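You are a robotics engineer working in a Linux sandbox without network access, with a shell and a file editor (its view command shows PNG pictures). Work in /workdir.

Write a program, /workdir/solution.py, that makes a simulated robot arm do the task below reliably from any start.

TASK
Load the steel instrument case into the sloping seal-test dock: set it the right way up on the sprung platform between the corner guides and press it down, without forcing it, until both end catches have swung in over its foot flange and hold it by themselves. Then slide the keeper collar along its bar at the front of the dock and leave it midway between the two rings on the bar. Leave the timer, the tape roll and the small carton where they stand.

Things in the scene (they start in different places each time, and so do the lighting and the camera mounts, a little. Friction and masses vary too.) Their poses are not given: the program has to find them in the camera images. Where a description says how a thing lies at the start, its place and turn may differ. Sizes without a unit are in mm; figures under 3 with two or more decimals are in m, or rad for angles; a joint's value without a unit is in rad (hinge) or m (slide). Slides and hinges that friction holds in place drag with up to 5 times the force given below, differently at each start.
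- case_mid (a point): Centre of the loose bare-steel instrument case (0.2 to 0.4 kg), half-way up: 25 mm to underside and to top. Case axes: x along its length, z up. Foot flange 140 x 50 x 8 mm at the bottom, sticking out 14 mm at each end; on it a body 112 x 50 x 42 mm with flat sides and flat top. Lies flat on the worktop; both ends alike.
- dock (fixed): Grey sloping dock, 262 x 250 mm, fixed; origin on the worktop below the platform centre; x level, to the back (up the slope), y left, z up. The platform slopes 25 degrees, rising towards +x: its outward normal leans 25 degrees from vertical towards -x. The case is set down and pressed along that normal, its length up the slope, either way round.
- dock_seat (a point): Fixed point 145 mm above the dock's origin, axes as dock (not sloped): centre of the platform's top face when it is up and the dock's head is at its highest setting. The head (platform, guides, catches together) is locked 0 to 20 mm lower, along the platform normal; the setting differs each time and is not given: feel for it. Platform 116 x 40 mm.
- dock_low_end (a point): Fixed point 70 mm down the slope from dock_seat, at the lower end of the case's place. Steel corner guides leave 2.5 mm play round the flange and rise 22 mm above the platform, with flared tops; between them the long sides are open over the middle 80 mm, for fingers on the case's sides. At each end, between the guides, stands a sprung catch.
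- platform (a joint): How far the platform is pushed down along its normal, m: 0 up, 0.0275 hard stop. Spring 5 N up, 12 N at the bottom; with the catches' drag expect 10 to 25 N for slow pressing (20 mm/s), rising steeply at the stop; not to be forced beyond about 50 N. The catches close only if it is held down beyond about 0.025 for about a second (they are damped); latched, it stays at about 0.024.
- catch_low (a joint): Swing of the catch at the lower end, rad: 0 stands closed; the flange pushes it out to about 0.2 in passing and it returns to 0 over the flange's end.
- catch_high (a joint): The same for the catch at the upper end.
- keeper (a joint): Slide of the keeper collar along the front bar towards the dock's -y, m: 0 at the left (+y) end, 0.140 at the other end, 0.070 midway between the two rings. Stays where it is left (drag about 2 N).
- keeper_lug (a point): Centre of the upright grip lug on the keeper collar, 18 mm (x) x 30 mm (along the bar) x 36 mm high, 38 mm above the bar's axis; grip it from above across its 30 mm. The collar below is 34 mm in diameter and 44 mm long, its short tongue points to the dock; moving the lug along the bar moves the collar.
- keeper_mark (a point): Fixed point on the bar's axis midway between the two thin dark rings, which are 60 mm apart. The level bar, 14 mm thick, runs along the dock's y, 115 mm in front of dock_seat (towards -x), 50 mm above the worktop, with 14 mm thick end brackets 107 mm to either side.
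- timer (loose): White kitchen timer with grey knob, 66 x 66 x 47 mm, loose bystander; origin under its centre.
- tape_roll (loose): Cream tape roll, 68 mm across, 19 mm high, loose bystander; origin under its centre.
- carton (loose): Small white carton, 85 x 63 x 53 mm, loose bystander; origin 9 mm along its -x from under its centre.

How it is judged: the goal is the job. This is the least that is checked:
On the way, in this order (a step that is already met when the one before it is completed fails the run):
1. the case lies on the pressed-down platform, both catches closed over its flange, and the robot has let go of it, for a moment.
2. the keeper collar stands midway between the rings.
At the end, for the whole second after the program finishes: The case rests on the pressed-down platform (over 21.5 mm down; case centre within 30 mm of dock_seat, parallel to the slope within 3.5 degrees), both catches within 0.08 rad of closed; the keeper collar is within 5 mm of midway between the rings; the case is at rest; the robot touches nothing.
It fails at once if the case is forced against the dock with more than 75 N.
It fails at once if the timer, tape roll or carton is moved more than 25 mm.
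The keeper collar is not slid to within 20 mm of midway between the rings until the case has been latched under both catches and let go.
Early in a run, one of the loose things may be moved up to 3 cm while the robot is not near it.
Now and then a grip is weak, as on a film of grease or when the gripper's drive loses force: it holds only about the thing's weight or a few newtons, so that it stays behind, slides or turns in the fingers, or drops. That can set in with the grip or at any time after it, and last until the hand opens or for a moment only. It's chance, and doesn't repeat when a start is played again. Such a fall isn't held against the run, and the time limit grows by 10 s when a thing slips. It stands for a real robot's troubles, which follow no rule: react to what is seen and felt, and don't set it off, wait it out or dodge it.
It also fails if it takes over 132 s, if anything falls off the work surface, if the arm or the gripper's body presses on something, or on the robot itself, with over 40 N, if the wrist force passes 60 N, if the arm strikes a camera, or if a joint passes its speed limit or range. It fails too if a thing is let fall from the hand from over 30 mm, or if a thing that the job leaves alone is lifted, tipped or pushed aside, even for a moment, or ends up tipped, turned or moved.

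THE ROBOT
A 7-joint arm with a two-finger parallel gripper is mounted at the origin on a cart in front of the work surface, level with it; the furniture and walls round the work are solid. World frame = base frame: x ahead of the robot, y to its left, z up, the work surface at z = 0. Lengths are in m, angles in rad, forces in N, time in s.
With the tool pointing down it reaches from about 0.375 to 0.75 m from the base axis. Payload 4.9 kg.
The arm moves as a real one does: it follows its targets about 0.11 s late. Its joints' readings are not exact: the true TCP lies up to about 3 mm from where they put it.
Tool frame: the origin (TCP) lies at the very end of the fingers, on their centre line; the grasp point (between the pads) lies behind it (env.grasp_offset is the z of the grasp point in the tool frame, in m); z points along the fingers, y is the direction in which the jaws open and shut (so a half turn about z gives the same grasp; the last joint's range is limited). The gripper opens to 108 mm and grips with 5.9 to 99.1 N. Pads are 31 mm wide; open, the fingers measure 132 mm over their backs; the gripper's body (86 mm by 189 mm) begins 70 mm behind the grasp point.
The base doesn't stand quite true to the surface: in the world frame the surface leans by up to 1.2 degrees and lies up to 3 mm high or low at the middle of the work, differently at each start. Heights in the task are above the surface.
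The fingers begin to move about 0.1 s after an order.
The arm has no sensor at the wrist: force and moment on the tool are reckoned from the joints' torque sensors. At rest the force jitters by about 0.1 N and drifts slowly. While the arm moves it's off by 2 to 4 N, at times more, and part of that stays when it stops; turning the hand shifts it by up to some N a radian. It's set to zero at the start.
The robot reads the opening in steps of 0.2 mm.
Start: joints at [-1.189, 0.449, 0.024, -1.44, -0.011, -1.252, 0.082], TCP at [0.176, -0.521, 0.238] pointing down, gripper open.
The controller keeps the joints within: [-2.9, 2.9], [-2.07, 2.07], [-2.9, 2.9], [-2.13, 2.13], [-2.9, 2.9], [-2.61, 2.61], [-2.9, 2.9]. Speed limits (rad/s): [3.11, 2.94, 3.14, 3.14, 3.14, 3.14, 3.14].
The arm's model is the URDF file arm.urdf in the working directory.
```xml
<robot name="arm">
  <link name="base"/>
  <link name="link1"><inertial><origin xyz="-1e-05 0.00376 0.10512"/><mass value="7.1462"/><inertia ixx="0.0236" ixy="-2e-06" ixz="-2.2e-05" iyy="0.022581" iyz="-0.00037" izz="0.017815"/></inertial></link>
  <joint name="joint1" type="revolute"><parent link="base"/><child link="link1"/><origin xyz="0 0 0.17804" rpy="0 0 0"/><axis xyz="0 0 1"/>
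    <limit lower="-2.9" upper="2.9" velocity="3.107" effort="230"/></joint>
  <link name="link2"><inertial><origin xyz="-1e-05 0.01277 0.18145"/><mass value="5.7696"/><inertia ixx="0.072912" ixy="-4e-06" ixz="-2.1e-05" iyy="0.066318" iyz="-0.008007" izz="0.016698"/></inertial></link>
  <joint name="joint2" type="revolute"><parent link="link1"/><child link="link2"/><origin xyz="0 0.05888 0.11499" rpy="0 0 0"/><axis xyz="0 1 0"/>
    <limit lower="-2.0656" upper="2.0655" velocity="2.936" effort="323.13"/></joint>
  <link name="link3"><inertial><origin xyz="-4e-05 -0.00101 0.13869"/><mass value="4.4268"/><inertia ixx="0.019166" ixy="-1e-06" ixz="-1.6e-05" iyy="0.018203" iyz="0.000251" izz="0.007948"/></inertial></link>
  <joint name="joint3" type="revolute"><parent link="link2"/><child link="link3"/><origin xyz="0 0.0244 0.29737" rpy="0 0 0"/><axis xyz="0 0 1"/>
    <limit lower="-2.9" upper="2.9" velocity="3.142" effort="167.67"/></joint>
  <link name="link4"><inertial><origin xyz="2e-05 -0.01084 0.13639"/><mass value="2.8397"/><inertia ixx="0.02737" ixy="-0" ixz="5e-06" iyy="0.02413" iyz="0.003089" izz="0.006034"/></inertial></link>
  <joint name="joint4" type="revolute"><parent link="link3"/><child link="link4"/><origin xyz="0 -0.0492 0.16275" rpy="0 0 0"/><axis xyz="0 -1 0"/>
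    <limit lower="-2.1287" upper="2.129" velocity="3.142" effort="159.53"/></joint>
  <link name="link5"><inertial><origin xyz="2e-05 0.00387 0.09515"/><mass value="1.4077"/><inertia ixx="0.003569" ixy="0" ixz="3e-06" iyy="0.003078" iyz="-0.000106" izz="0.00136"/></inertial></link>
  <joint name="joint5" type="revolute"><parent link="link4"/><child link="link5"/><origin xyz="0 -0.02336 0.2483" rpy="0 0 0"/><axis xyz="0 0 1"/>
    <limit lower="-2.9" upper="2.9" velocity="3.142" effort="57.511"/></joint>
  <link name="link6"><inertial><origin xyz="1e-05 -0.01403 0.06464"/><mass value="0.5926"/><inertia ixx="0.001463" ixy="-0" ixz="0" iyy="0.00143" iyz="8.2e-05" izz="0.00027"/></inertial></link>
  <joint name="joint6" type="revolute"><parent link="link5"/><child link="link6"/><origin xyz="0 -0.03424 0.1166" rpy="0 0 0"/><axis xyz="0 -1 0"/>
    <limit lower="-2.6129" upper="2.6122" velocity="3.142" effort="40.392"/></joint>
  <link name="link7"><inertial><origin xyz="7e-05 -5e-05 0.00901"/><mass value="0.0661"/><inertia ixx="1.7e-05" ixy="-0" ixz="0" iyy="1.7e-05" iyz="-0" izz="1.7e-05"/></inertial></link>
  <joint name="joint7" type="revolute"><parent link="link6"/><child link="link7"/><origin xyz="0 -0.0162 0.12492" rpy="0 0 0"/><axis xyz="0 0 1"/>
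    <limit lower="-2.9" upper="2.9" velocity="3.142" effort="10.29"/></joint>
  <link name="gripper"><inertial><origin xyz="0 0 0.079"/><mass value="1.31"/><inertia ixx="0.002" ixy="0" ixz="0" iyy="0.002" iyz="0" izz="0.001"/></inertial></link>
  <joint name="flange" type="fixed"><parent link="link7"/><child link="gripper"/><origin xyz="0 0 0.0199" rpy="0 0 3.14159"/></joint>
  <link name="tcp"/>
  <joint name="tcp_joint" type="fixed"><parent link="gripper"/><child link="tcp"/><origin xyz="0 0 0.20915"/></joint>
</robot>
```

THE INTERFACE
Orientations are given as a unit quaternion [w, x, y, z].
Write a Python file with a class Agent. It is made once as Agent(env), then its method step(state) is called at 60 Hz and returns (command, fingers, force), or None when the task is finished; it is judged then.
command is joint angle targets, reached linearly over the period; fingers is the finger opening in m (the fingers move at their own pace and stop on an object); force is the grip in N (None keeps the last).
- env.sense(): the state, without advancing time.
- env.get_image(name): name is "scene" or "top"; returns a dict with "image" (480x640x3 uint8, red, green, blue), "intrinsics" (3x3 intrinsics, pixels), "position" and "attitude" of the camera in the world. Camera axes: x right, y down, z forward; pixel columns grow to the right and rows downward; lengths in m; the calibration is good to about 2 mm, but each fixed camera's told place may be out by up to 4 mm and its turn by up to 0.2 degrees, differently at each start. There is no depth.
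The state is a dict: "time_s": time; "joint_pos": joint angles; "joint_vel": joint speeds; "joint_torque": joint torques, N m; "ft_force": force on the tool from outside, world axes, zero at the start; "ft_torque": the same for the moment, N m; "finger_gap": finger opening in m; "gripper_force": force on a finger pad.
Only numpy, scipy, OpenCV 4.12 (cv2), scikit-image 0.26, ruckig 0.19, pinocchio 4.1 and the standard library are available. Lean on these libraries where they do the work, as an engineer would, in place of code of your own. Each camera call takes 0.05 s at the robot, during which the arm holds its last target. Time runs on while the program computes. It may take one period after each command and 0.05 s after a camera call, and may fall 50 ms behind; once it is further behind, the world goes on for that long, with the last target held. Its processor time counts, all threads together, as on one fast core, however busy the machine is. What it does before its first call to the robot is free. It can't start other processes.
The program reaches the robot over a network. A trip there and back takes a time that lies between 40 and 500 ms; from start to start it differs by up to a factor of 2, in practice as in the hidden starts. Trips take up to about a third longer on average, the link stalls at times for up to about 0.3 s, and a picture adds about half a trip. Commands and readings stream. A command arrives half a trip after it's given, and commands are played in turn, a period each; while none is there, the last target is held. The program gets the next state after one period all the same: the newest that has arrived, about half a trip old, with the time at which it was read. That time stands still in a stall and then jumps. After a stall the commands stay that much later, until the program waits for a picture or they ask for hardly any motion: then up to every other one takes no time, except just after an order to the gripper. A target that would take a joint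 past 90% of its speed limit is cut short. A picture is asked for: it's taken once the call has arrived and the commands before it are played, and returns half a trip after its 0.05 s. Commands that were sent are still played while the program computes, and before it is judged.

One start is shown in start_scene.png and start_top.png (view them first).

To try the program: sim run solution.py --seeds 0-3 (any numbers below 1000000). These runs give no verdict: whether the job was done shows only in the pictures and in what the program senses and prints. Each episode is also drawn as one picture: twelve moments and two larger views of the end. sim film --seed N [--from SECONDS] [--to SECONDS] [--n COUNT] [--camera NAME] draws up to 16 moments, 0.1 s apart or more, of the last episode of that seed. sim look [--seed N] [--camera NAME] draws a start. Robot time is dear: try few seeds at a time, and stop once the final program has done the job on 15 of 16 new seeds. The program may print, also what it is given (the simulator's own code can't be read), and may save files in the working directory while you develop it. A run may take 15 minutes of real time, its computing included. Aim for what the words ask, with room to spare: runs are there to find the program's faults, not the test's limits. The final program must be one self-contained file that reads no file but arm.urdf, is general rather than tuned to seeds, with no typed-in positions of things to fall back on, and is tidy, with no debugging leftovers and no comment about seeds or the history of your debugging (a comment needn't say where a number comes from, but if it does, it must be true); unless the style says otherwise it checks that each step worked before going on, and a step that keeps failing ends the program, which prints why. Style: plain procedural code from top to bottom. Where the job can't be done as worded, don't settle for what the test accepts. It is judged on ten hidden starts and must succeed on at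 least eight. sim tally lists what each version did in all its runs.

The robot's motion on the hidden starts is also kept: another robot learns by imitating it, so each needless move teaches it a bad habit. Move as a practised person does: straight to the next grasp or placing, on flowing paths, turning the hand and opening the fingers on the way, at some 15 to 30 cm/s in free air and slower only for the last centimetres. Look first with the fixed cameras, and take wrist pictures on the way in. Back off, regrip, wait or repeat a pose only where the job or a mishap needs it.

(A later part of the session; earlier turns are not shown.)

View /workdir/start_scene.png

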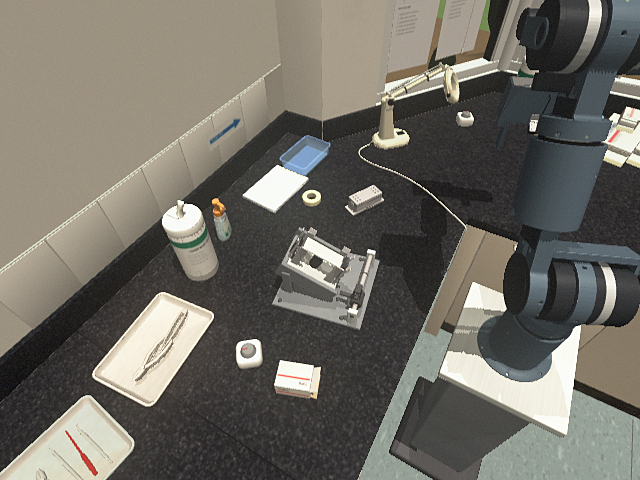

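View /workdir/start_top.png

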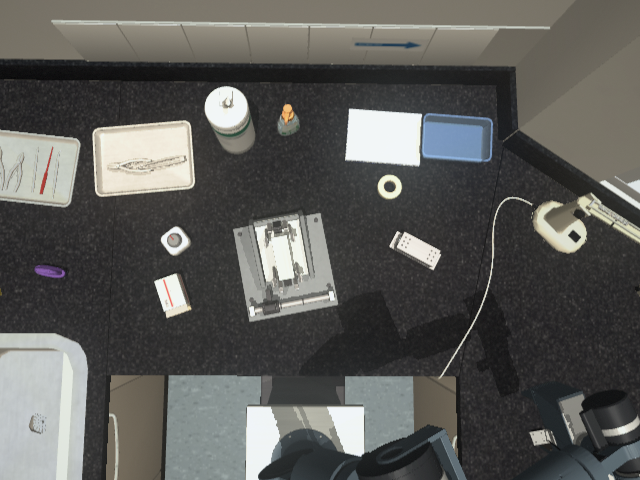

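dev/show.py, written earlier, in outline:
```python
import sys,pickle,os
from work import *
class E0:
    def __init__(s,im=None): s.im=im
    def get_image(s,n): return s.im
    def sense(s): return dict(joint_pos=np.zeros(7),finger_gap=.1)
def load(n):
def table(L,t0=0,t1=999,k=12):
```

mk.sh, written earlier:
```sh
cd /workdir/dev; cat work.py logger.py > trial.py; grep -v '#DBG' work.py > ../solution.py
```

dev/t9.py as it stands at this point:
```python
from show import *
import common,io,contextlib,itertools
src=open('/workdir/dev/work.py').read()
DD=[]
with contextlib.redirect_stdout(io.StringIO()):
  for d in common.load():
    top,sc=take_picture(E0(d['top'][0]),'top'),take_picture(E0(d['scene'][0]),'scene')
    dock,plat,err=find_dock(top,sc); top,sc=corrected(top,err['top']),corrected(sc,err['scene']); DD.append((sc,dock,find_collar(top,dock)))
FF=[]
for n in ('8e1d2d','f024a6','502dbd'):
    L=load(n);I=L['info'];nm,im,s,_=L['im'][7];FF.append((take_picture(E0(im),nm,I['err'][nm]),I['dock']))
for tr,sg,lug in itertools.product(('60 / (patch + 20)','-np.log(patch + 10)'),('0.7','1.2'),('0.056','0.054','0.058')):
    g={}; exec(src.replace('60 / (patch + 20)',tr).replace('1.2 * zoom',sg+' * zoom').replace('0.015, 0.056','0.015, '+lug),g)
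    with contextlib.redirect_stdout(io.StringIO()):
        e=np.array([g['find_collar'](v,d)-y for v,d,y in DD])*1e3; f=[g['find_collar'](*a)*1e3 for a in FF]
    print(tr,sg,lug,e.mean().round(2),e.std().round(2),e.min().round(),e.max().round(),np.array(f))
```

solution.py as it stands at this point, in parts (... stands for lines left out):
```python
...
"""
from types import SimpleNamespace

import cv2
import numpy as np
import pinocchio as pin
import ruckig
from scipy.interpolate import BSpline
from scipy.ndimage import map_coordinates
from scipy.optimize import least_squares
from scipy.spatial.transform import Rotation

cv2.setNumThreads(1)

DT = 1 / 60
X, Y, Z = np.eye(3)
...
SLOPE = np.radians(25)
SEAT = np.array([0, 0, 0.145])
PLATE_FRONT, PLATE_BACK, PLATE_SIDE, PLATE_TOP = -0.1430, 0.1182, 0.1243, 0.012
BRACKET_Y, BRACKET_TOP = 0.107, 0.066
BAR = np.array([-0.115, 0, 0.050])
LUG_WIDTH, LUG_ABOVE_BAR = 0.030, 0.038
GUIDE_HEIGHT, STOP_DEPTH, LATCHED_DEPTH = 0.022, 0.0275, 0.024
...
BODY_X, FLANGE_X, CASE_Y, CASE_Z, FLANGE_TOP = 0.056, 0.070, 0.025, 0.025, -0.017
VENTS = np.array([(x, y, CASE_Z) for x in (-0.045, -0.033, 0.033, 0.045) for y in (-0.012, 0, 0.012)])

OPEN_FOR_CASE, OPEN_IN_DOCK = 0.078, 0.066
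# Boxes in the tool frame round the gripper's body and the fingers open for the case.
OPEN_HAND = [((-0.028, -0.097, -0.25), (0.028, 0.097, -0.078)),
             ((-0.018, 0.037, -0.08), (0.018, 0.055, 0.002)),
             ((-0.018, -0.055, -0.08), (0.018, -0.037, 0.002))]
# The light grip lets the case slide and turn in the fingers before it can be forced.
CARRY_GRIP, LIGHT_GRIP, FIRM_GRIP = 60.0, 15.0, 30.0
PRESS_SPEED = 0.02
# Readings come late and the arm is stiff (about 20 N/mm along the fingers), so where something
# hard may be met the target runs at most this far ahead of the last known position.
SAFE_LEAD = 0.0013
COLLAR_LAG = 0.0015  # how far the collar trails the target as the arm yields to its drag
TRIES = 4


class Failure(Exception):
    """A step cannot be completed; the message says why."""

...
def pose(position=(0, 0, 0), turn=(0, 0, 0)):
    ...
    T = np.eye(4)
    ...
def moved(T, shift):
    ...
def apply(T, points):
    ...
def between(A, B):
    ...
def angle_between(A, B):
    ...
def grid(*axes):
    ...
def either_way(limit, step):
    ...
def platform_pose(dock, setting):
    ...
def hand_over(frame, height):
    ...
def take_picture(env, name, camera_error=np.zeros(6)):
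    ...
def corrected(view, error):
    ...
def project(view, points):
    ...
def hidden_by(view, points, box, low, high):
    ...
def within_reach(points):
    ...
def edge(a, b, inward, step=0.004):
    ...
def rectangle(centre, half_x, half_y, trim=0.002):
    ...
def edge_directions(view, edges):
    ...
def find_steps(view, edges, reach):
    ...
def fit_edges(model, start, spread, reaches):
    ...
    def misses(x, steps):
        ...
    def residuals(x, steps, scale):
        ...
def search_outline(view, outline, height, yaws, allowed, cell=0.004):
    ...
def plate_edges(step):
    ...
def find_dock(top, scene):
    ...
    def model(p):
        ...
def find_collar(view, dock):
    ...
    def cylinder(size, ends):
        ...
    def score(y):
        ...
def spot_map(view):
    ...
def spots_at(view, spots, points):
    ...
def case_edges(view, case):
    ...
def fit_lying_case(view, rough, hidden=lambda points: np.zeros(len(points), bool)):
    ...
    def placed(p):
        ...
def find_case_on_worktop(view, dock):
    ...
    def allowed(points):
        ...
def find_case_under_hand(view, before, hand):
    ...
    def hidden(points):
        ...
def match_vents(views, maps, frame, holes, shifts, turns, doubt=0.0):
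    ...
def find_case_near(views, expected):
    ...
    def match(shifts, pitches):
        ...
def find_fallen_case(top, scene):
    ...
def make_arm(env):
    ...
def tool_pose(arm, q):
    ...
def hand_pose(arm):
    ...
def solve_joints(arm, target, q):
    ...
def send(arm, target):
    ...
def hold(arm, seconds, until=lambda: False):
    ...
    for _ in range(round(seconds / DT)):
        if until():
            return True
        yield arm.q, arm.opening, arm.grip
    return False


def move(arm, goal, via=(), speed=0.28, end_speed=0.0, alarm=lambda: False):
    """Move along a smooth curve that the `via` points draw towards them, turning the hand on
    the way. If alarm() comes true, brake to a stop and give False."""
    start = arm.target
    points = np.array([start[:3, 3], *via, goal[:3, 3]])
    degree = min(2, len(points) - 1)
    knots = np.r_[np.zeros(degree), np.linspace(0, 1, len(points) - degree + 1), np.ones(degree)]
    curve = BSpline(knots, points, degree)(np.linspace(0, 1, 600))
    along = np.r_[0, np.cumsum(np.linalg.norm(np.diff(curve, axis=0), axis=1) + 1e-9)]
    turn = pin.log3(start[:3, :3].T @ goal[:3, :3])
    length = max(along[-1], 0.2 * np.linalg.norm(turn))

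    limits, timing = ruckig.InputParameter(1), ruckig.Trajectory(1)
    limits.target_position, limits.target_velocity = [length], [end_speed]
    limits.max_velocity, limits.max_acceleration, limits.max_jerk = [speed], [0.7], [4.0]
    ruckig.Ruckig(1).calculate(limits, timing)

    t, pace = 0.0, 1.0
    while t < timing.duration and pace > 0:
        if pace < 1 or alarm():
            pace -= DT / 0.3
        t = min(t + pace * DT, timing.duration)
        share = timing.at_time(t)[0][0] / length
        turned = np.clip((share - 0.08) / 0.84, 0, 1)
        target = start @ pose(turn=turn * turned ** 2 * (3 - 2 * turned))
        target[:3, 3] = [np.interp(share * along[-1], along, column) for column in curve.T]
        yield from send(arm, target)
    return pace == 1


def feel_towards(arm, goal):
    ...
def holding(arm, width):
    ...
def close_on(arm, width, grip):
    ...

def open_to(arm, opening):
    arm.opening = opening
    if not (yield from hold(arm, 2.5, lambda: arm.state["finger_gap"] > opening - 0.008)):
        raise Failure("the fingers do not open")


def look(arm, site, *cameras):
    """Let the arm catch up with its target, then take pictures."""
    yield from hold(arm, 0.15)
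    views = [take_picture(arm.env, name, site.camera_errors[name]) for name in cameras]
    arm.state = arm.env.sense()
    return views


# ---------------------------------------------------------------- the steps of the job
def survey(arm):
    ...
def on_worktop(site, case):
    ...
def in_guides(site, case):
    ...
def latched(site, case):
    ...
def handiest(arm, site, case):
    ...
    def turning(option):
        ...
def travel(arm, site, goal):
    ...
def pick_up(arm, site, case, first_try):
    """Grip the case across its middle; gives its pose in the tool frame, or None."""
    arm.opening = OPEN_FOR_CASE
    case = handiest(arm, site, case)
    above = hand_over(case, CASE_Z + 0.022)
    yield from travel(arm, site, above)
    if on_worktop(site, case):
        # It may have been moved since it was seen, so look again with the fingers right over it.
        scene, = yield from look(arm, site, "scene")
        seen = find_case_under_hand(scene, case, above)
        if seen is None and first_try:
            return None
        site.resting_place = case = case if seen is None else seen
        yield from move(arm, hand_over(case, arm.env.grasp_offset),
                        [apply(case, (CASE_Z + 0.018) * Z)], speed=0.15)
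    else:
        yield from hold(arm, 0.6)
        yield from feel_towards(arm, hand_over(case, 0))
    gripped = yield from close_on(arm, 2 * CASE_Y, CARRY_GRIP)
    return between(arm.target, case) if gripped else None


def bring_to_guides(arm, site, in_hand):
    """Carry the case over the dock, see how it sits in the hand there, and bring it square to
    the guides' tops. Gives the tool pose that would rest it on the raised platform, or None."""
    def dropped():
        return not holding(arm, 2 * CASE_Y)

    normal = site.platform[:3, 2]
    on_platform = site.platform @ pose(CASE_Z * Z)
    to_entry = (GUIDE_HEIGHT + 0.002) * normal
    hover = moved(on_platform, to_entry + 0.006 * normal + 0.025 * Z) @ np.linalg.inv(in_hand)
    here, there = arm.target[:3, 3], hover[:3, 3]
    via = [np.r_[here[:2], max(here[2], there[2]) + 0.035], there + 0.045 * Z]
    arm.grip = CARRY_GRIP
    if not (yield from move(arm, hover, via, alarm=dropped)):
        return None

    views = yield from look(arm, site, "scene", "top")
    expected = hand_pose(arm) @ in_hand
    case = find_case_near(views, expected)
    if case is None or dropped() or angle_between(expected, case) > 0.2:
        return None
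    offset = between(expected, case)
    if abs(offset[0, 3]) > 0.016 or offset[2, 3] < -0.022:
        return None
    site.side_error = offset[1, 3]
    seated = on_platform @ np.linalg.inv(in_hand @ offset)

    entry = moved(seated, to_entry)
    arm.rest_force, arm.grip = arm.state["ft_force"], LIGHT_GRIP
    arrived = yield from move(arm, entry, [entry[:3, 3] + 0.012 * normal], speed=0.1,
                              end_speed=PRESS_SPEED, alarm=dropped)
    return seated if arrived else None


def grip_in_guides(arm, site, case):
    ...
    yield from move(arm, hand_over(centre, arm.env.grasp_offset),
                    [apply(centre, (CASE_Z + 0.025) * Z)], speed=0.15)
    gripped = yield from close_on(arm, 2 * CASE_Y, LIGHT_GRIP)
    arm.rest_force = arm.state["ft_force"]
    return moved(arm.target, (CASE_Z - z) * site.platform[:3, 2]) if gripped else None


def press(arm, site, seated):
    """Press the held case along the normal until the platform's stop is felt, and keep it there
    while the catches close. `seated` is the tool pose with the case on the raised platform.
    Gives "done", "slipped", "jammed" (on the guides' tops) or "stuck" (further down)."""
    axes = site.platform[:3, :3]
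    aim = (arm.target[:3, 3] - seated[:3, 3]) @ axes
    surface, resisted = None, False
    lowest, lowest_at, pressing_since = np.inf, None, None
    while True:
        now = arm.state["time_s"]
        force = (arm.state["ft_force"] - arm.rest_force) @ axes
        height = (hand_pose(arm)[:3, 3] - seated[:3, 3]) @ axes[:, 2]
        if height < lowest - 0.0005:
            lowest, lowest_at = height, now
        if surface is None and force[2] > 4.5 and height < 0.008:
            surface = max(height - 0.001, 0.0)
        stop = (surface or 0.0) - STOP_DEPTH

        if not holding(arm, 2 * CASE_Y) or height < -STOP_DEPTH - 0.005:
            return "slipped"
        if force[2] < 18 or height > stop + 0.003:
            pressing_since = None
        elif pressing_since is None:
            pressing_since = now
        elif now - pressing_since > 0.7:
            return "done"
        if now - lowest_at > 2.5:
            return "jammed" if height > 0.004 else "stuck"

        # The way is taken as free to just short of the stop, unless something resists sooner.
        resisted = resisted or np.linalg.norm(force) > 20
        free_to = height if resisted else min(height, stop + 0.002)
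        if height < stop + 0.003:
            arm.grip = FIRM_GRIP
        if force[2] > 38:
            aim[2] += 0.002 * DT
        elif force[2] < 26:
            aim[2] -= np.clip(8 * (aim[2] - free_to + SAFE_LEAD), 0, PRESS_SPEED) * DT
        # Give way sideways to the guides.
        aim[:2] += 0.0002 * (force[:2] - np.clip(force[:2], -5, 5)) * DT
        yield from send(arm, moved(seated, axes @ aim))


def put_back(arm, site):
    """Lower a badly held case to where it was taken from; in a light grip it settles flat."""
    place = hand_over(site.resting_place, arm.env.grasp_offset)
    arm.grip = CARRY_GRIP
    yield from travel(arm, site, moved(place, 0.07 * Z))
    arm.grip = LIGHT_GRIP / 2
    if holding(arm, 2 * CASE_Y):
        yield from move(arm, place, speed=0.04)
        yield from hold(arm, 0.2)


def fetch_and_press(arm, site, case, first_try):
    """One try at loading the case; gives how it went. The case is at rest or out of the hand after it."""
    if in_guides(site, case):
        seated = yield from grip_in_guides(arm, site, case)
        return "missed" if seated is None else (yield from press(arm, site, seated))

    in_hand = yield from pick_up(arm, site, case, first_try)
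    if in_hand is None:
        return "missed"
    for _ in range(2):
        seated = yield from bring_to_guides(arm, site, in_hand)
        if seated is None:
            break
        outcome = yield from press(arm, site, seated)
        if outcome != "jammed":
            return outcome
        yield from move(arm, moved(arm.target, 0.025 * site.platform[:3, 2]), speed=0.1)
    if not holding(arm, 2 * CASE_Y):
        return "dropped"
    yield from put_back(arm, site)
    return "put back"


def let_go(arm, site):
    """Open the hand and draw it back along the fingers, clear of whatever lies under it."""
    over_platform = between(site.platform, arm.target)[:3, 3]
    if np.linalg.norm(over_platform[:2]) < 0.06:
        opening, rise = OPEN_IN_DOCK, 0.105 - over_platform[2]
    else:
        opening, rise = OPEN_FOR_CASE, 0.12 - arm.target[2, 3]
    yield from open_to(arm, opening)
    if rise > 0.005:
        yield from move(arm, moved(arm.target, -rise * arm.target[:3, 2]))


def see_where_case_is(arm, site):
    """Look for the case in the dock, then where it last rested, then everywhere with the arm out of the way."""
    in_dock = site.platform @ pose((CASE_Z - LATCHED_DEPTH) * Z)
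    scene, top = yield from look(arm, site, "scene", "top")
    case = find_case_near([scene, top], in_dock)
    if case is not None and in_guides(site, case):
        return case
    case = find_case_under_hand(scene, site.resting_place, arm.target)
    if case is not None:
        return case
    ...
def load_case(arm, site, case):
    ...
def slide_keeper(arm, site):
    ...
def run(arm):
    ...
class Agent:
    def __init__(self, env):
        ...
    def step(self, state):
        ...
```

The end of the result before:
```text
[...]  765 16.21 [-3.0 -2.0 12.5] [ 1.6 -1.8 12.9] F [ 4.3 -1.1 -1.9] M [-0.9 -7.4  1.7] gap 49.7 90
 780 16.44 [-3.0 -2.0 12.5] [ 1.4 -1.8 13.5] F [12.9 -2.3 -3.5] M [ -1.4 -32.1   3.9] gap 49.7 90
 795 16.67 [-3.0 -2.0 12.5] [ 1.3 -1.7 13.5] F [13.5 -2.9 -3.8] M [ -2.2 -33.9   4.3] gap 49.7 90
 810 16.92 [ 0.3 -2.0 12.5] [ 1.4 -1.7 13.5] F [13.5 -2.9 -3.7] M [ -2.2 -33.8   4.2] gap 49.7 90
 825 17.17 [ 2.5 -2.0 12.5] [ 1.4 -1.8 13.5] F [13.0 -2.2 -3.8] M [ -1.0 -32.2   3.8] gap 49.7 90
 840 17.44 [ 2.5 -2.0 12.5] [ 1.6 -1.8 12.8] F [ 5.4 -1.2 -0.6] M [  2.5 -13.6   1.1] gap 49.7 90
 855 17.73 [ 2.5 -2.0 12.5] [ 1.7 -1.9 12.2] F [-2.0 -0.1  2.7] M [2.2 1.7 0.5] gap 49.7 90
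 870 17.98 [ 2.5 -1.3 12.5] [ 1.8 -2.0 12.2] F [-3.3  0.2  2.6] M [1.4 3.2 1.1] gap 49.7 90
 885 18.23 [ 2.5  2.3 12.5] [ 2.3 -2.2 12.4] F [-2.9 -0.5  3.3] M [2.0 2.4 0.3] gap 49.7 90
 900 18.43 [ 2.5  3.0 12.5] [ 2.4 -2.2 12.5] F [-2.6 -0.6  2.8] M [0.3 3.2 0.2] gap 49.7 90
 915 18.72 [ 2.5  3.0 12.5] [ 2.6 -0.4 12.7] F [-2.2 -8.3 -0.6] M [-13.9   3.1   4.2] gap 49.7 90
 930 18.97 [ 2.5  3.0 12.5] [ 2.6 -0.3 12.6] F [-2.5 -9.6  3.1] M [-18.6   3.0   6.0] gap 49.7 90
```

```bash
cd /workdir && python3 dev/show.py dccfa6 8 19 20; python3 dev/show.py 586eae 7 9.2 10; cat > dev/t11.py <<'E'
from show import *
for n in sys.argv[1:]:
    L=load(n); err=L['info']['err']; plat=L['info']['plat']
    ims=L['im']
    for k in range(2,len(ims)-1):
        if ims[k][0]=='scene' and ims[k+1][0]=='top' and ims[k+1][2]['finger_gap']<.052:
            views=[take_picture(E0(ims[j][1]),ims[j][0],err[ims[j][0]]) for j in (k,k+1)]
            H=tool_pose(arm,ims[k+1][2]['joint_pos'])
            exp=H@np.linalg.inv(hand_over(np.eye(4),-0.0125))
            if between(plat,exp)[0,0]<0: exp=exp@pose(turn=np.pi*Z)
            print(n,between(plat,H)[:3,3]*1e3); find_case_near(views,exp); break
E
python3 dev/t11.py 586eae dccfa6 6c4884 2df639
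```

```text
 380 8.68 [10.1 -0.3 65.2] [10.8 -0.2 66.1] F [-1.2 -0.4 -0.9] M [ 0.5  7.3 -0.4] gap 50.0 60
 400 9.05 [-2.4 -2.3 41.0] [10.2  0.7 65.6] F [ 0.4 -0.9  0.0] M [ 1.0  7.2 -0.8] gap 50.1 15
 420 9.39 [-2.2 -2.5 30.9] [-2.3 -2.6 42.1] F [-1.2  1.3  0.1] M [0.3 7.1 0.6] gap 50.1 15
 440 9.72 [-1.5 -2.5 28.0] [-2.5 -3.1 31.4] F [-1.4  1.0  1.3] M [0.2 6.2 0.6] gap 49.7 90
 460 10.03 [-1.5 -2.5 26.0] [-1.6 -2.6 28.3] F [-2.8  0.4  1.5] M [0.8 5.9 0.4] gap 49.7 90
 480 10.38 [-1.5 -2.5 24.0] [-1.6 -2.3 26.3] F [-0.9  1.1  0.5] M [0.4 6.7 0.6] gap 49.7 90
 500 10.69 [-1.5 -2.5 22.0] [-1.6 -2.3 24.5] F [-0.6  0.3 -0.3] M [ 0.5  7.2 -0.1] gap 49.7 90
 520 11.05 [-1.5 -2.5 20.1] [-1.5 -2.5 22.3] F [-0.1 -1.1  0.1] M [ 0.7  7.1 -0.7] gap 49.7 90
 540 11.38 [-1.5 -2.5 18.1] [-1.5 -2.5 20.4] F [-0.3  0.4 -0.4] M [0.4 7.3 0.1] gap 49.7 90
 560 11.72 [-1.5 -2.5 16.1] [-1.5 -2.5 18.4] F [-0.4 -0.1 -0.0] M [ 0.5  7.1 -0.2] gap 49.7 90
 580 12.04 [-0.6 -2.5 14.5] [-1.5 -2.5 16.4] F [-0.2  0.7  0.4] M [ 0.5  6.8 -0.0] gap 49.7 90
 600 12.38 [ 2.5 -2.5 14.5] [-1.1 -2.9 14.5] F [-0.3  0.1 -0.1] M [ 0.3  7.3 -0.2] gap 49.7 90
 620 12.72 [ 2.5 -2.5 14.5] [ 0.0 -3.1 13.8] F [-12.1   1.7   0.3] M [ 3.2 31.7 -0.8] gap 49.7 90
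 640 13.04 [ 2.5 -2.5 14.5] [ 0.0 -3.2 13.8] F [-12.5   2.1   0.3] M [ 3.7 32.5 -0.6] gap 49.7 90
 660 13.38 [-2.1 -2.5 14.5] [ 0.0 -3.2 13.8] F [-12.5   2.1   0.2] M [ 3.8 32.2 -0.5] gap 49.7 90
 680 13.70 [-7.0 -2.5 14.5] [-0.2 -2.4 14.7] F [-2.5 -0.4 -1.8] M [-0.1 10.2 -0.3] gap 49.7 90
 700 14.06 [-7.5 -2.5 14.5] [-5.2 -2.1 14.7] F [ 4.6  0.0 -1.1] M [-1.2 -2.2 -0.5] gap 49.7 90
 720 14.37 [-7.5 -2.5 14.5] [-5.3 -2.0 14.9] F [ 9.6 -1.3 -0.6] M [ -4.2 -13.8  -0.7] gap 49.7 90
 740 14.72 [-5.1 -2.5 14.5] [-5.3 -2.0 14.9] F [ 9.6 -1.4 -0.4] M [ -4.1 -13.9  -0.7] gap 49.7 90
 760 15.03 [-2.0 -2.5 14.5] [-5.2 -2.3 14.2] F [ 3.7  1.2 -0.3] M [ 2.0 -1.3 -1.1] gap 49.7 90
 780 15.38 [-2.0 -2.5 14.5] [-2.3 -2.8 14.4] F [-1.3  0.4 -0.8] M [0.2 7.3 0.2] gap 49.7 90
 800 15.72 [-2.0 -2.5 14.5] [-2.1 -2.7 14.4] F [-1.1  0.5 -1.0] M [0.2 7.5 0.1] gap 49.7 90
 820 16.06 [-2.0  2.0 14.5] [-2.0 -2.5 14.5] F [-1.1  0.1 -1.3] M [0.0 7.5 0.0] gap 49.7 90
 840 16.39 [-2.0  2.5 14.5] [-2.5 -0.6 14.3] F [ 0.5 -8.2 -0.5] M [-19.4   5.3  -3.8] gap 49.7 90
 860 16.73 [-2.0  2.5 14.5] [-2.6 -0.6 14.2] F [-0.6 -9.1 -0.2] M [-20.2   6.5  -2.8] gap 49.7 90
 880 16.99 [-2.0  0.1 14.5] [-2.6 -0.6 14.2] F [-0.5 -9.0 -0.1] M [-20.2   6.4  -2.7] gap 49.7 90
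 900 17.38 [-2.0 -4.8 14.5] [-2.1 -0.8 14.4] F [-2.2 -4.5 -2.4] M [-9.3  9.8 -2.7] gap 49.7 90
 920 17.73 [-2.0 -7.5 14.5] [-1.5 -2.9 14.9] F [-0.7  1.1 -2.6] M [-0.2  8.3  0.5] gap 49.7 90
 940 18.04 [-2.0 -7.5 14.5] [-1.5 -5.7 14.8] F [-0.7  6.5 -0.9] M [12.3  8.4 -2.2] gap 49.7 90
 330 7.03 [ 24.6 -56.1 101.8] [  14.6 -160.3   91.5] F [-0.8 -0.5 -1.1] M [-0.2  4.9 -0.1] gap 50.0 60
 340 7.17 [ 21.4 -15.9  90.3] [  22.6 -123.6  104.1] F [-0.6 -1.5 -0.8] M [ 0.6  5.6 -1.0] gap 50.0 60
 350 7.34 [13.7 -1.0 72.4] [ 25.0 -74.9 105.3] F [-0.4 -1.2 -2.0] M [ 0.6  7.8 -0.8] gap 50.0 60
 360 7.52 [10.8 -0.2 66.2] [ 22.8 -28.9  97.1] F [-1.3 -0.5 -0.4] M [ 1.7  7.2 -0.7] gap 50.0 60
 370 7.68 [10.7 -0.2 66.1] [16.4 -3.1 79.7] F [-0.7  0.7 -0.5] M [ 2.2  7.0 -0.4] gap 50.0 60
 380 8.82 [10.1 -0.3 65.2] [10.8 -0.2 66.1] F [-1.1 -0.5 -0.8] M [ 0.4  7.3 -0.4] gap 50.0 60
 390 8.99 [ 3.9 -1.3 55.6] [10.7 -0.2 66.1] F [-1.0 -0.9 -0.7] M [ 0.7  7.0 -0.7] gap 50.1 15
 400 9.10 [-2.4 -2.3 41.1] [10.6  0.0 66.0] F [-0.8 -1.4 -0.5] M [ 0.4  7.0 -0.7] gap 50.1 15
586eae [10.9 -0.3 66.2]
   match [4.0 2.0 2.5] [0.0 0.0 0.0] [3.1 3.7]
   match [3.5 2.5 2.5] [0.0 0.0 0.0] [3.2 4.0]
dccfa6 [10.9 -0.3 66.2]
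   match [4.0 2.0 2.5] [0.0 0.0 0.0] [3.2 3.8]
   match [3.5 2.5 3.0] [0.0 0.0 0.0] [3.2 3.9]
6c4884 [10.5  0.4 66.2]
   match [0.0 2.0 7.5] [0.0 0.0 0.0] [3.0 4.0]
   match [-0.5  2.0  6.0] [0.0 0.0 0.0] [3.3 4.1]
2df639 [10.6  0.4 66.2]
   match [0.0 2.0 5.0] [0.0 0.0 0.0] [3.1 3.8]
   match [-1.0  2.0  5.0] [0.0 0.0 0.0] [3.4 4.1]
```

```bash
cd /workdir && cat > dev/t12.py <<'E'
from show import *
import work,io,contextlib
for n in '072a9e 6960d0 4396b6 186321 578aa0 a1b2ed feeedb c776b7 a94d45 586eae e4948a 69c9a3 878742 062328 01becf 2df639 98601b 9e8b00'.split():
    L=load(n); err=L['info']['err']; plat=L['info']['plat']; d=L['info']['dock']
    ims=L['im']
    for k in range(2,len(ims)-1):
        if ims[k][0]=='scene' and ims[k+1][0]=='top' and ims[k+1][2]['finger_gap']<.052:
            views=[take_picture(E0(ims[j][1]),ims[j][0],err[ims[j][0]]) for j in (k,k+1)]
            s0=ims[k+1][2]; H=tool_pose(arm,s0['joint_pos'])
            exp=H@np.linalg.inv(hand_over(np.eye(4),-0.0125))
            with contextlib.redirect_stdout(io.StringIO()): c=find_case_near(views,exp)
            off=between(exp,c)[:3,3]*1e3
            tab=np.array([(between(plat,tool_pose(arm,s['joint_pos']))[2,3]*1e3,(s['ft_force']-s0['ft_force'])@plat[:3,2]) for s in L['st'] if s0['time_s']+1<s['time_s']<s0['time_s']+14 and s['finger_gap']<.052 and s['finger_gap']>.048])
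            t=tab[(tab[:,0]<17)&(tab[:,1]>3.2)]
            print(n,'head %.1f'%(-between(platform_pose(d,0),plat)[2,3]*1e3),'yaw %.0f'%np.degrees(d[1,0]),'off',off,'touch %.1f'%(t[0,0]-12.5 if len(t) else 99),'stop %.1f'%(tab[:,0].min()+27.5-12.5),'vision says %.1f'%-off[2]); break
print(views[0].p,views[1].p)
E
python3 dev/t12.py
```

```text
072a9e head 2.9 yaw 25 off [ 1.5 -1.5 -2.5] touch 2.0 stop 2.5 vision says 2.5
6960d0 head 9.7 yaw -4 off [2.5 2.0 1.0] touch -0.1 stop -1.2 vision says -1.0
4396b6 head 0.0 yaw -22 off [ 1.5  2.5 -0.5] touch 1.5 stop -4.9 vision says 0.5
186321 head 10.8 yaw -2 off [ 0.0  1.5 -0.5] touch 2.6 stop 0.5 vision says 0.5
578aa0 head 5.8 yaw -0 off [ 7.0  2.0 -2.0] touch 3.6 stop 1.2 vision says 2.0
a1b2ed head 17.5 yaw -19 off [ 3.0  2.0 -0.0] touch 2.5 stop -1.1 vision says 0.0
feeedb head 12.5 yaw 10 off [1.0 3.5 4.0] touch -1.5 stop -2.5 vision says -4.0
c776b7 head 16.9 yaw -21 off [6.0 4.5 4.0] touch -3.7 stop -4.2 vision says -4.0
a94d45 head 7.6 yaw -8 off [ 2.0  3.0 -1.0] touch 0.7 stop 0.4 vision says 1.0
586eae head 10.0 yaw -23 off [3.5 2.5 2.5] touch 4.3 stop 3.7 vision says -2.5
e4948a head 4.0 yaw 19 off [6.5 4.0 1.5] touch 0.6 stop 0.5 vision says -1.5
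69c9a3 head 2.4 yaw 24 off [ 2.0  0.5 -0.5] touch 1.6 stop 1.4 vision says 0.5
878742 head 1.0 yaw 6 off [ 3.5  1.0 -1.0] touch 2.0 stop 6.9 vision says 1.0
062328 head 1.9 yaw -22 off [8.5 5.0 1.0] touch -0.9 stop 2.8 vision says -1.0
01becf head 1.2 yaw -7 off [-1.0  6.0  2.0] touch -1.0 stop 1.2 vision says -2.0
2df639 head 17.3 yaw -16 off [-1.0  2.0  5.0] touch 0.1 stop 27.0 vision says -5.0
98601b head 17.5 yaw -19 off [ 3.0  2.0 -0.0] touch 4.4 stop 31.5 vision says 0.0
9e8b00 head 2.9 yaw 25 off [ 1.5 -1.5 -2.5] touch 99.0 stop 34.5 vision says 2.5
[0.2 0.6 0.9] [0.4 0.0 1.4]
```

```bash
cd /workdir && cat > dev/t13.py <<'E'
from show import *
def crop(im,v,c,pts,r=40,k=9):
    c=project(v,c).astype(int)
    a=cv2.resize(np.ascontiguousarray(im['image'][c[1]-r:c[1]+r,c[0]-r:c[0]+r,::-1]),None,fx=k,fy=k,interpolation=cv2.INTER_CUBIC)
    for p in project(v,pts): cv2.circle(a,tuple(np.rint((p-c+r+.5)*k-.5).astype(int)),2,(0,0,255),-1)
    return a
n=sys.argv[1]
L=load(n); err=L['info']['err']; plat=L['info']['plat']; ims=L['im']; T=[]
print({k:v*1e3 for k,v in err.items()})
for j in (0,1):
    v=take_picture(E0(ims[j][1]),ims[j][0],err[ims[j][0]]); T.append(crop(ims[j][1],v,plat[:3,3],apply(plat,rectangle(np.zeros(3),.058,.0204)[:,0])))
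for k in range(2,len(ims)-1):
    if ims[k][0]=='scene' and ims[k+1][0]=='top' and ims[k+1][2]['finger_gap']<.052:
        views=[take_picture(E0(ims[j][1]),ims[j][0],err[ims[j][0]]) for j in (k,k+1)]
        H=tool_pose(arm,ims[k+1][2]['joint_pos']); exp=H@np.linalg.inv(hand_over(np.eye(4),-0.0125)); c=find_case_near(views,exp)
        for j in (1,0): T.append(crop(ims[k+j][1],views[j],c[:3,3],apply(c,np.r_[VENTS,rectangle(CASE_Z*Z,BODY_X,CASE_Y)[::2,0]])))
        break
cv2.imwrite('/tmp/a.png',np.vstack([np.hstack(T[:2]),np.hstack(T[2:])]))
E
python3 dev/t13.py 2df639
```

View /tmp/a.png

```text
{'top': array([-1.1, -0.3,  0.6, -0.5, -0.3, -1.2]), 'scene': array([1.1, 0.3, 0.4, 0.1, 0.4, 1.7])}
   match [0.0 2.0 5.0] [0.0 0.0 0.0] [3.1 3.8]
   match [-1.0  2.0  5.0] [0.0 0.0 0.0] [3.4 4.1]
```

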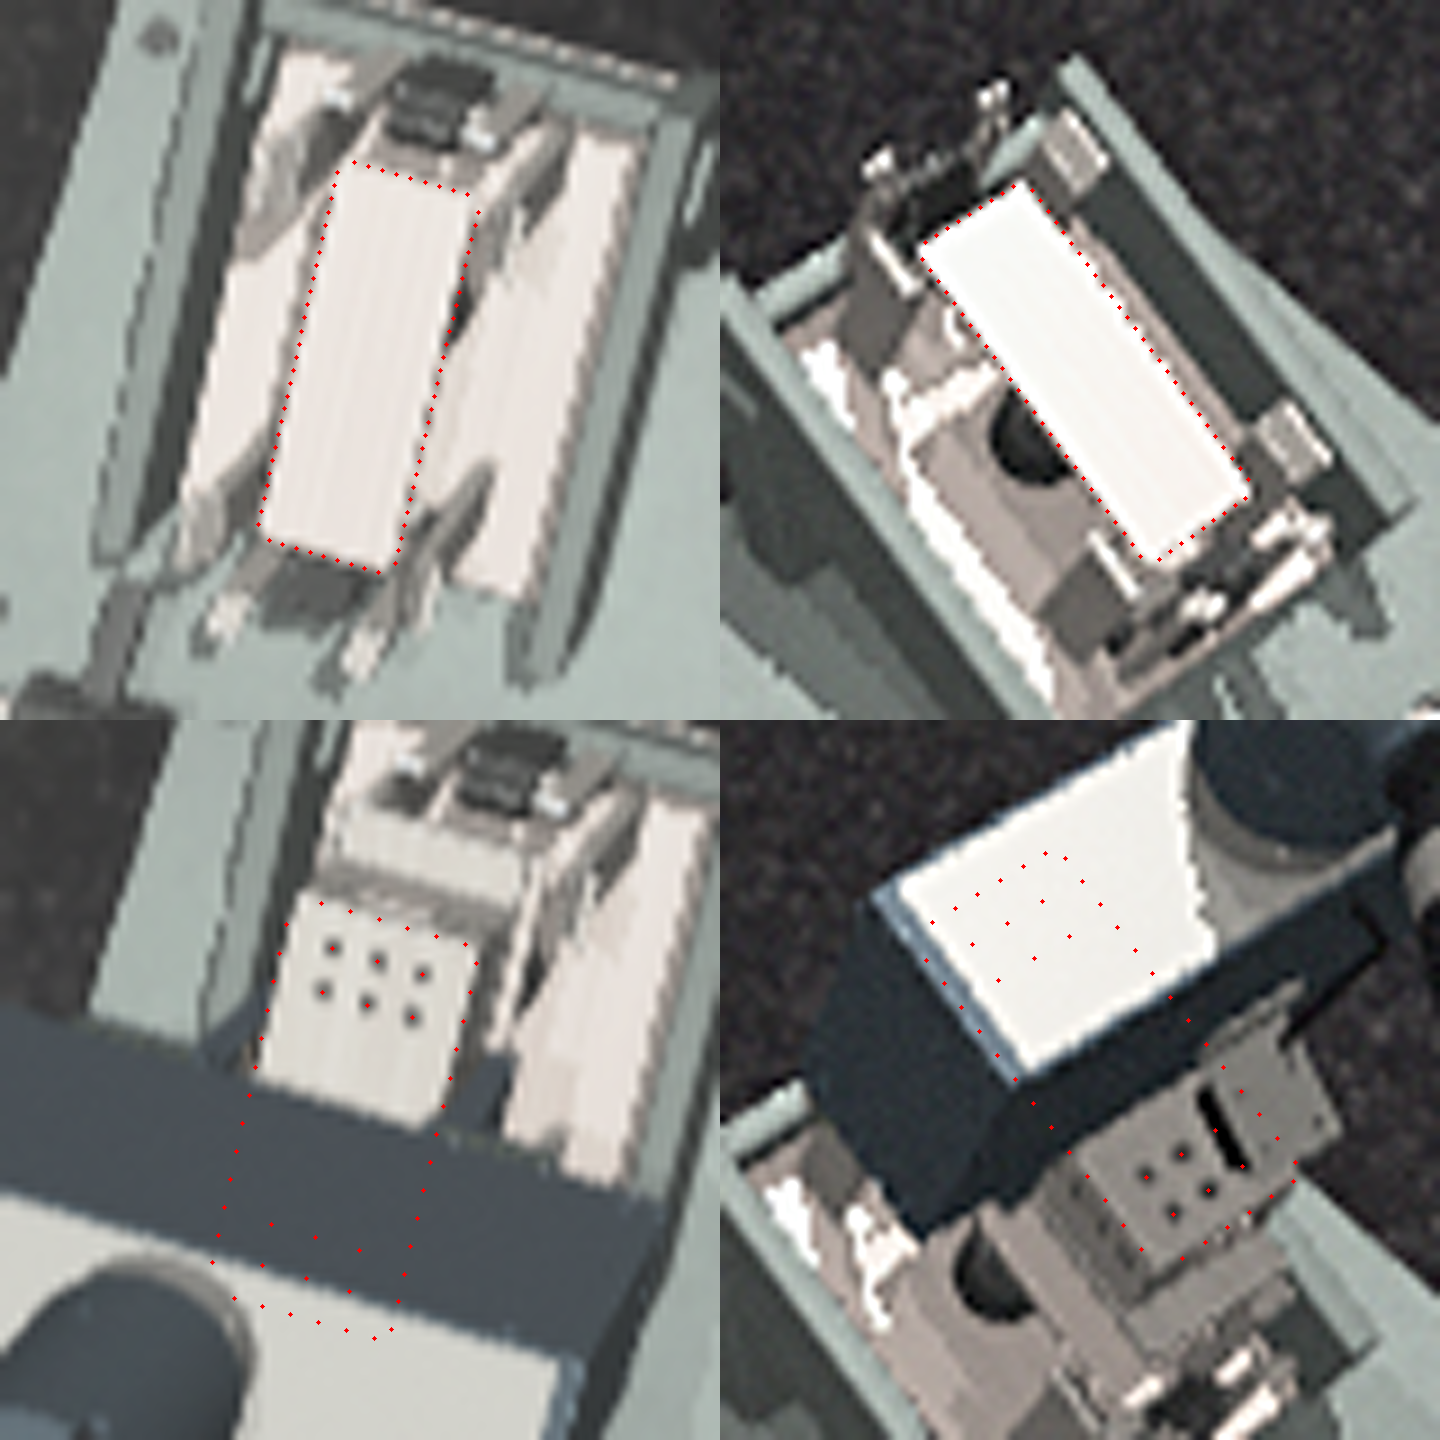

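```bash
cd /workdir && cat > dev/exp.py <<'E'

def bring_to_guides(arm, site, in_hand):
    normal = site.platform[:3, 2]
    on_platform = site.platform @ pose(CASE_Z * Z)
    hover = moved(on_platform, 0.03 * normal + 0.025 * Z) @ np.linalg.inv(in_hand)
    here, there = arm.target[:3, 3], hover[:3, 3]
    yield from move(arm, hover, [np.r_[here[:2], max(here[2], there[2]) + 0.035], there + 0.045 * Z])
    for g,t in ((60,0),(60,2),(15,.5),(15,2),(15,2)):
        arm.grip=g; yield from hold(arm,t)
        views = yield from look(arm, site, "scene", "top")
        print(g,t,arm.state['time_s']); find_case_near(views, hand_pose(arm) @ in_hand)
    raise Failure('exp')
E
cat dev/work.py dev/exp.py dev/logger.py > dev/trial.py; (sim run dev/trial.py --seeds 15 > /tmp/o1 & sim run dev/trial.py --seeds 11 > /tmp/o2; wait); cat /tmp/o1 /tmp/o2
```

```text
seed 15: ran (24.4 s, 0.88 s of it while the program computed)
  peaks (forces smoothed over 0.04 s; joint_speed as a share of its limit): {'wrist_N': 5.2, 'joint_speed': 0.46}
  printed:
    /workdir/logs/e6cfc4.pkl
    dock 17.3 0.95
    case [ 595.  -335.5   12.6] 0.93 6.5
    collar 59.0 0.015 0.006
    under [ 0.4 -0.4] 0.4 34.9 1.0
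    60 0 10.6083
       match [0.  2.  7.5] [0. 0. 0.] [2.8 4.1]
       match [-1.  2.  6.] [0. 0. 0.] [3.4 4.1]
    60 2 14.0167
       match [-2.  2.  5.] [0. 0. 0.] [3.2 3.7]
       match [-1.5  2.5  5. ] [0. 0. 0.] [3.4 4. ]
    15 0.5 15.9
       match [-2.  2.  5.] [0. 0. 0.] [3.2 3.7]
       match [-1.5  2.5  5. ] [0. 0. 0.] [3.4 4. ]
    15 2 19.3333
       match [-2.  2.  5.] [0. 0. 0.] [3.2 3.7]
       match [-1.5  2.5  5. ] [0. 0. 0.] [3.5 4. ]
    15 2 22.8917
       match [-2.  2.  5.] [0. 0. 0.] [3.2 3.7]
       match [-1.5  2.5  5. ] [0. 0. 0.] [3.4 4. ]
    Stopped: exp.
seed 15 drawn, picture: /workdir/pics/film_59_15.png
1 run
seed 11: ran (20.87 s, 0.92 s of it while the program computed)
  peaks (forces smoothed over 0.04 s; joint_speed as a share of its limit): {'wrist_N': 3.7, 'joint_speed': 0.34}
  printed:
    /workdir/logs/48be17.pkl
    dock 10.0 0.91
    case [ 408.4 -131.9   26.5] 0.96 6.9
    collar 35.0 0.016 0.005
    under [-1.   1.4] -0.8 35.8 0.84
    60 0 8.5667
       match [4.  2.  2.5] [0. 0. 0.] [3.2 3.5]
       match [4.  2.5 4. ] [0. 0. 0.] [3.1 4. ]
    60 2 11.5833
       match [4.  2.  2.5] [0. 0. 0.] [3.2 3.3]
       match [3.  2.5 2.5] [0. 0. 0.] [3.3 4. ]
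    15 0.5 13.2167
       match [4.  2.  2.5] [0. 0. 0.] [3.1 3.4]
       match [3.  2.5 2.5] [0. 0. 0.] [3.3 4. ]
    15 2 16.2667
       match [4.  2.  2.5] [0. 0. 0.] [3.2 3.5]
       match [3.  2.5 2.5] [0. 0. 0.] [3.3 4. ]
    15 2 19.3667
       match [4.  2.  2.5] [0. 0. 0.] [3.1 3.5]
       match [3.  2.5 2.5] [0. 0. 0.] [3.3 4. ]
    Stopped: exp.
seed 11 drawn, picture: /workdir/pics/film_60_11.png
1 run
```

```bash
cd /workdir && cp dev/work.py dev/work_v12.py && cat > /tmp/ed.py <<'E'
s=open('/workdir/dev/work.py').read()
def rep(a,b):
    global s
    assert s.count(a)==1,(s.count(a),a); s=s.replace(a,b)
def cut(a,b,new):
    global s
    i=s.index(a); j=s.index(b,i); s=s[:i]+new+s[j:]
rep("from scipy.interpolate import BSpline","from scipy.interpolate import BSpline, PchipInterpolator")
rep("""CARRY_GRIP, LIGHT_GRIP, FIRM_GRIP = 60.0, 15.0, 30.0
PRESS_SPEED = 0.02
""","""LIGHT_GRIP, FIRM_GRIP, CARRY_GRIP, FULL_GRIP = 15.0, 30.0, 60.0, 99.0
PRESS_SPEED = 0.015
""")
rep("""COLLAR_LAG =""","""SIDE_BIAS = 0.001  # the held case is this much further left than it looks; found by touching the guides
COLLAR_LAG =""")
rep('''def look(arm, site, *cameras):
    """Let the arm catch up with its target, then take pictures."""
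    yield from hold(arm, 0.15)
''','''def look(arm, site, *cameras, settle=0.15):
    """Let the arm catch up with its target, then take pictures."""
    yield from hold(arm, settle)
''')
rep('''def move(arm, goal, via=()''','''def await_arrival(arm):
    """Stand still until the readings, which come late, show the arm at its target."""
    yield from hold(arm, 1.5, lambda: np.linalg.norm(between(arm.target, hand_pose(arm))[:3, 3]) < 0.0015)


def move(arm, goal, via=()''')
rep("        yield from hold(arm, 0.6)\n        yield from feel_towards","        yield from await_arrival(arm)\n        yield from feel_towards")
rep('''    views = yield from look(arm, site, "scene", "top")
    expected''','''    views = yield from look(arm, site, "scene", "top", settle=0.3)
    expected''')
rep("offset = between(expected, case)\n","offset = between(expected, case) @ pose(SIDE_BIAS * Y)\n")
rep("    arm.grip = CARRY_GRIP\n    if not (yield from move(arm, hover","    if not (yield from move(arm, hover")
cut("def press(arm","def put_back",'''def press(arm, site, seated):
    """Press the held case along the normal until the platform's stop is felt, and keep it there
    while the catches close. `seated` is the tool pose with the case on the raised platform.
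    Gives "done", "snagged" (on a guide), "blocked" (by the upper catch), "slipped" or "stuck",
    and `seated` as corrected by what was felt."""
    axes = site.platform[:3, :3]
    aim = (arm.target[:3, 3] - seated[:3, 3]) @ axes
    surface, lowest, lowest_at, pressing_since = None, np.inf, None, None
    while True:
        now = arm.state["time_s"]
        force = (arm.state["ft_force"] - arm.rest_force) @ axes
        sideways, total = np.linalg.norm(force[:2]), np.linalg.norm(force)
        height = (hand_pose(arm)[:3, 3] - seated[:3, 3]) @ axes[:, 2]
        if height < lowest - 0.0005:
            lowest, lowest_at = height, now
        if surface is None and force[2] > 4.5 and height < 0.008:
            surface = max(height - 0.001, 0.0)
            print('touch',round(height*1e3,1)) #DBG
        stop = (surface or 0.0) - STOP_DEPTH

        if not holding(arm, 2 * CASE_Y) or height < -STOP_DEPTH - 0.005:
            return "slipped", seated
        if (height > 0.004 and sideways > 5 and force[2] > 4.5) or (height > -0.014 and total > 17):
            print('obstacle',round(height*1e3,1),np.round(force,1),np.round(aim*1e3,1)) #DBG
            if height < 0.002 and force[0] < 0:
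                return "blocked", moved(seated, (surface or 0.0) * axes[:, 2])
            return "snagged", moved(seated, 0.003 * axes[:, :2] @ force[:2] / sideways)
        if force[2] < 18 or height > stop + 0.003:
            pressing_since = None
        elif pressing_since is None:
            pressing_since = now
        elif now - pressing_since > 0.7:
            print('stop',round(height*1e3,1),np.round(force,1),np.round(aim*1e3,1)) #DBG
            return "done", seated
        if now - lowest_at > 2.5:
            print('stall',round(height*1e3,1),np.round(force,1),np.round(aim*1e3,1)) #DBG
            return "stuck", seated

        # Unless something resists, the next 9 mm are taken as free, to just short of the stop.
        free = 0.0 if total > 20 else np.clip(height - stop - 0.002, 0, 0.009)
        if height < stop + 0.003:
            arm.grip = FIRM_GRIP
        if force[2] > 38:
            aim[2] += 0.002 * DT
        elif force[2] < 26:
            aim[2] -= np.clip(8 * (aim[2] - height + free + SAFE_LEAD), 0, PRESS_SPEED) * DT
        # Give way sideways to the guides.
        aim[:2] += 0.0002 * (force[:2] - np.clip(force[:2], -5, 5)) * DT
        yield from send(arm, moved(seated, axes @ aim))


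def hook_under(arm, site, seated):
    """Get past an upper catch that does not swing out: tip the case, dip that end of the flange
    in front of the catch, slide it underneath and lay the case flat. Tells whether that worked."""
    # Loosely held on the platform just above the catch, the case squares up in the fingers.
    arm.grip = LIGHT_GRIP / 2
    yield from move(arm, moved(seated, -0.002 * site.platform[:3, 2]), speed=0.03)
    yield from hold(arm, 0.4)
    arm.grip = FULL_GRIP

    # Each row: time; where the flange's upper end is (up the slope, along the normal); the tip.
    rows = np.array([(-0.01, 0.000, -0.002, 0.00), (0.0, 0.000, -0.002, 0.00),
                     (0.8, -0.002, 0.000, 0.17), (1.6, -0.012, -0.003, 0.38),
                     (3.3, -0.012, -0.028, 0.38), (4.2, -0.003, -0.028, 0.26),
                     (6.2, 0.000, -0.025, 0.00)])
    flange_end = site.platform @ pose(FLANGE_X * X)
    path = [flange_end @ pose((x, 0, z), tip * Y) @ between(flange_end, seated)
            for x, z, tip in PchipInterpolator(rows[:, 0], rows[:, 1:])(np.arange(0, rows[-1, 0], DT))]
    for done, target in enumerate(path):
        if done > 1 / DT and np.linalg.norm(arm.state["ft_force"] - arm.rest_force) > 28:
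            for earlier in path[done::-1]:
                yield from send(arm, earlier)
            return False
        yield from send(arm, target)
    return True


def insert(arm, site, seated):
    """Press the case home, getting round what it meets on the way; gives how it went."""
    for _ in range(TRIES):
        outcome, seated = yield from press(arm, site, seated)
        if outcome != "snagged":
            break
        print("The case catches on a guide; shifting it away.")
        yield from move(arm, moved(seated, GUIDE_HEIGHT * site.platform[:3, 2]), speed=0.08)
        yield from await_arrival(arm)
    if outcome == "blocked":
        print("The upper catch does not give way; hooking the flange under it.")
        if (yield from hook_under(arm, site, seated)):
            outcome, _ = yield from press(arm, site, seated)
    return outcome


''')
cut("    if in_guides(site, case):\n        seated = yield from grip_in","def let_go",'''    if in_guides(site, case):
        seated = yield from grip_in_guides(arm, site, case)
        if seated is None:
            return "missed"
    else:
        in_hand = yield from pick_up(arm, site, case, first_try)
        if in_hand is None:
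            return "missed"
        seated = yield from bring_to_guides(arm, site, in_hand)
    if seated is not None:
        outcome = yield from insert(arm, site, seated)
        if outcome != "snagged":
            return outcome
    if not holding(arm, 2 * CASE_Y):
        return "dropped"
    yield from put_back(arm, site)
    return "put back"


''')
open('/workdir/dev/work.py','w').write(s)
E
python3 /tmp/ed.py && sh dev/mk.sh && cat > dev/par.sh <<'E'
f=$1; shift
for s in "$@"; do (sim run $f --seeds $s > /tmp/o$s 2>&1) & while [ $(jobs -r | wc -l) -ge 4 ]; do sleep 1; done; done; wait
for s in "$@"; do grep -v '^1 run\|  printed' /tmp/o$s; done
E
bash dev/par.sh dev/trial.py 12 15
```

```text
seed 12: ran (35.51 s, 0.92 s of it while the program computed)
  peaks (forces smoothed over 0.04 s; joint_speed as a share of its limit): {'wrist_N': 24.21, 'joint_speed': 0.33}
    /workdir/logs/d073e4.pkl
    dock 1.0 0.92
    case [ 536.5 -201.8   29.8] 0.89 6.4
    collar 47.0 0.021 0.008
    under [-16.1  -3.1] 0.2 37.8 1.0
       match [4. 2. 0.] [0. 0. 0.] [4.1 3.3]
       match [ 3.5  1.  -0.5] [0. 0. 0.] [4.5 4.1]
    touch -0.3
    obstacle -5.3 [-8.4  1.5 15.7] [ -0.   -0.  -12.8]
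    The upper catch does not give way; hooking the flange under it.
    touch -25.8
    stop -29.5 [-0.5  1.3 26. ] [  0.2   0.  -30.8]
       match [-2.  0.  0.] [0. 0. 0.] [7. 5.]
       match [-2.  -0.5 -1. ] [0. 0. 0.] [7.  5.4]
    collar -1.0 0.017 0.007
    Done: the case is latched and the collar is centred.
seed 12 drawn, picture: /workdir/pics/film_61_12.png
seed 15: ran (35.63 s, 1.02 s of it while the program computed)
  peaks (forces smoothed over 0.04 s; joint_speed as a share of its limit): {'wrist_N': 29.96, 'joint_speed': 0.46}
    /workdir/logs/975adc.pkl
    dock 17.3 0.95
    case [ 595.  -335.5   12.6] 0.93 6.5
    collar 59.0 0.015 0.006
    under [ 0.4 -0.4] 0.5 34.8 0.99
       match [12.  6. -5.] [0. 0. 0.] [0.5 0.3]
       match [11.5  6.5 -4. ] [0. 0. 0.] [0.5 0.3]
    under [0.3 5.4] -0.6 45.9 1.0
    Loading the case, try 1: dropped.
    under [-0.   0.3] 0.1 34.6 0.99
       match [-2.   2.   2.5] [0. 0. 0.] [3.1 4.1]
       match [-1.5  1.5  3. ] [0. 0. 0.] [3.5 4.1]
    touch 1.8
    stop -25.7 [-5.5  0.4 31.5] [ -0.   -0.  -26.9]
       match [0. 0. 0.] [0. 0. 0.] [3.5 4.5]
       match [-1.  0.  0.] [0. 0. 0.] [3.6 5.1]
    collar 3.0 0.012 0.004
    Done: the case is latched and the collar is centred.
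seed 15 drawn, picture: /workdir/pics/film_62_15.png
```

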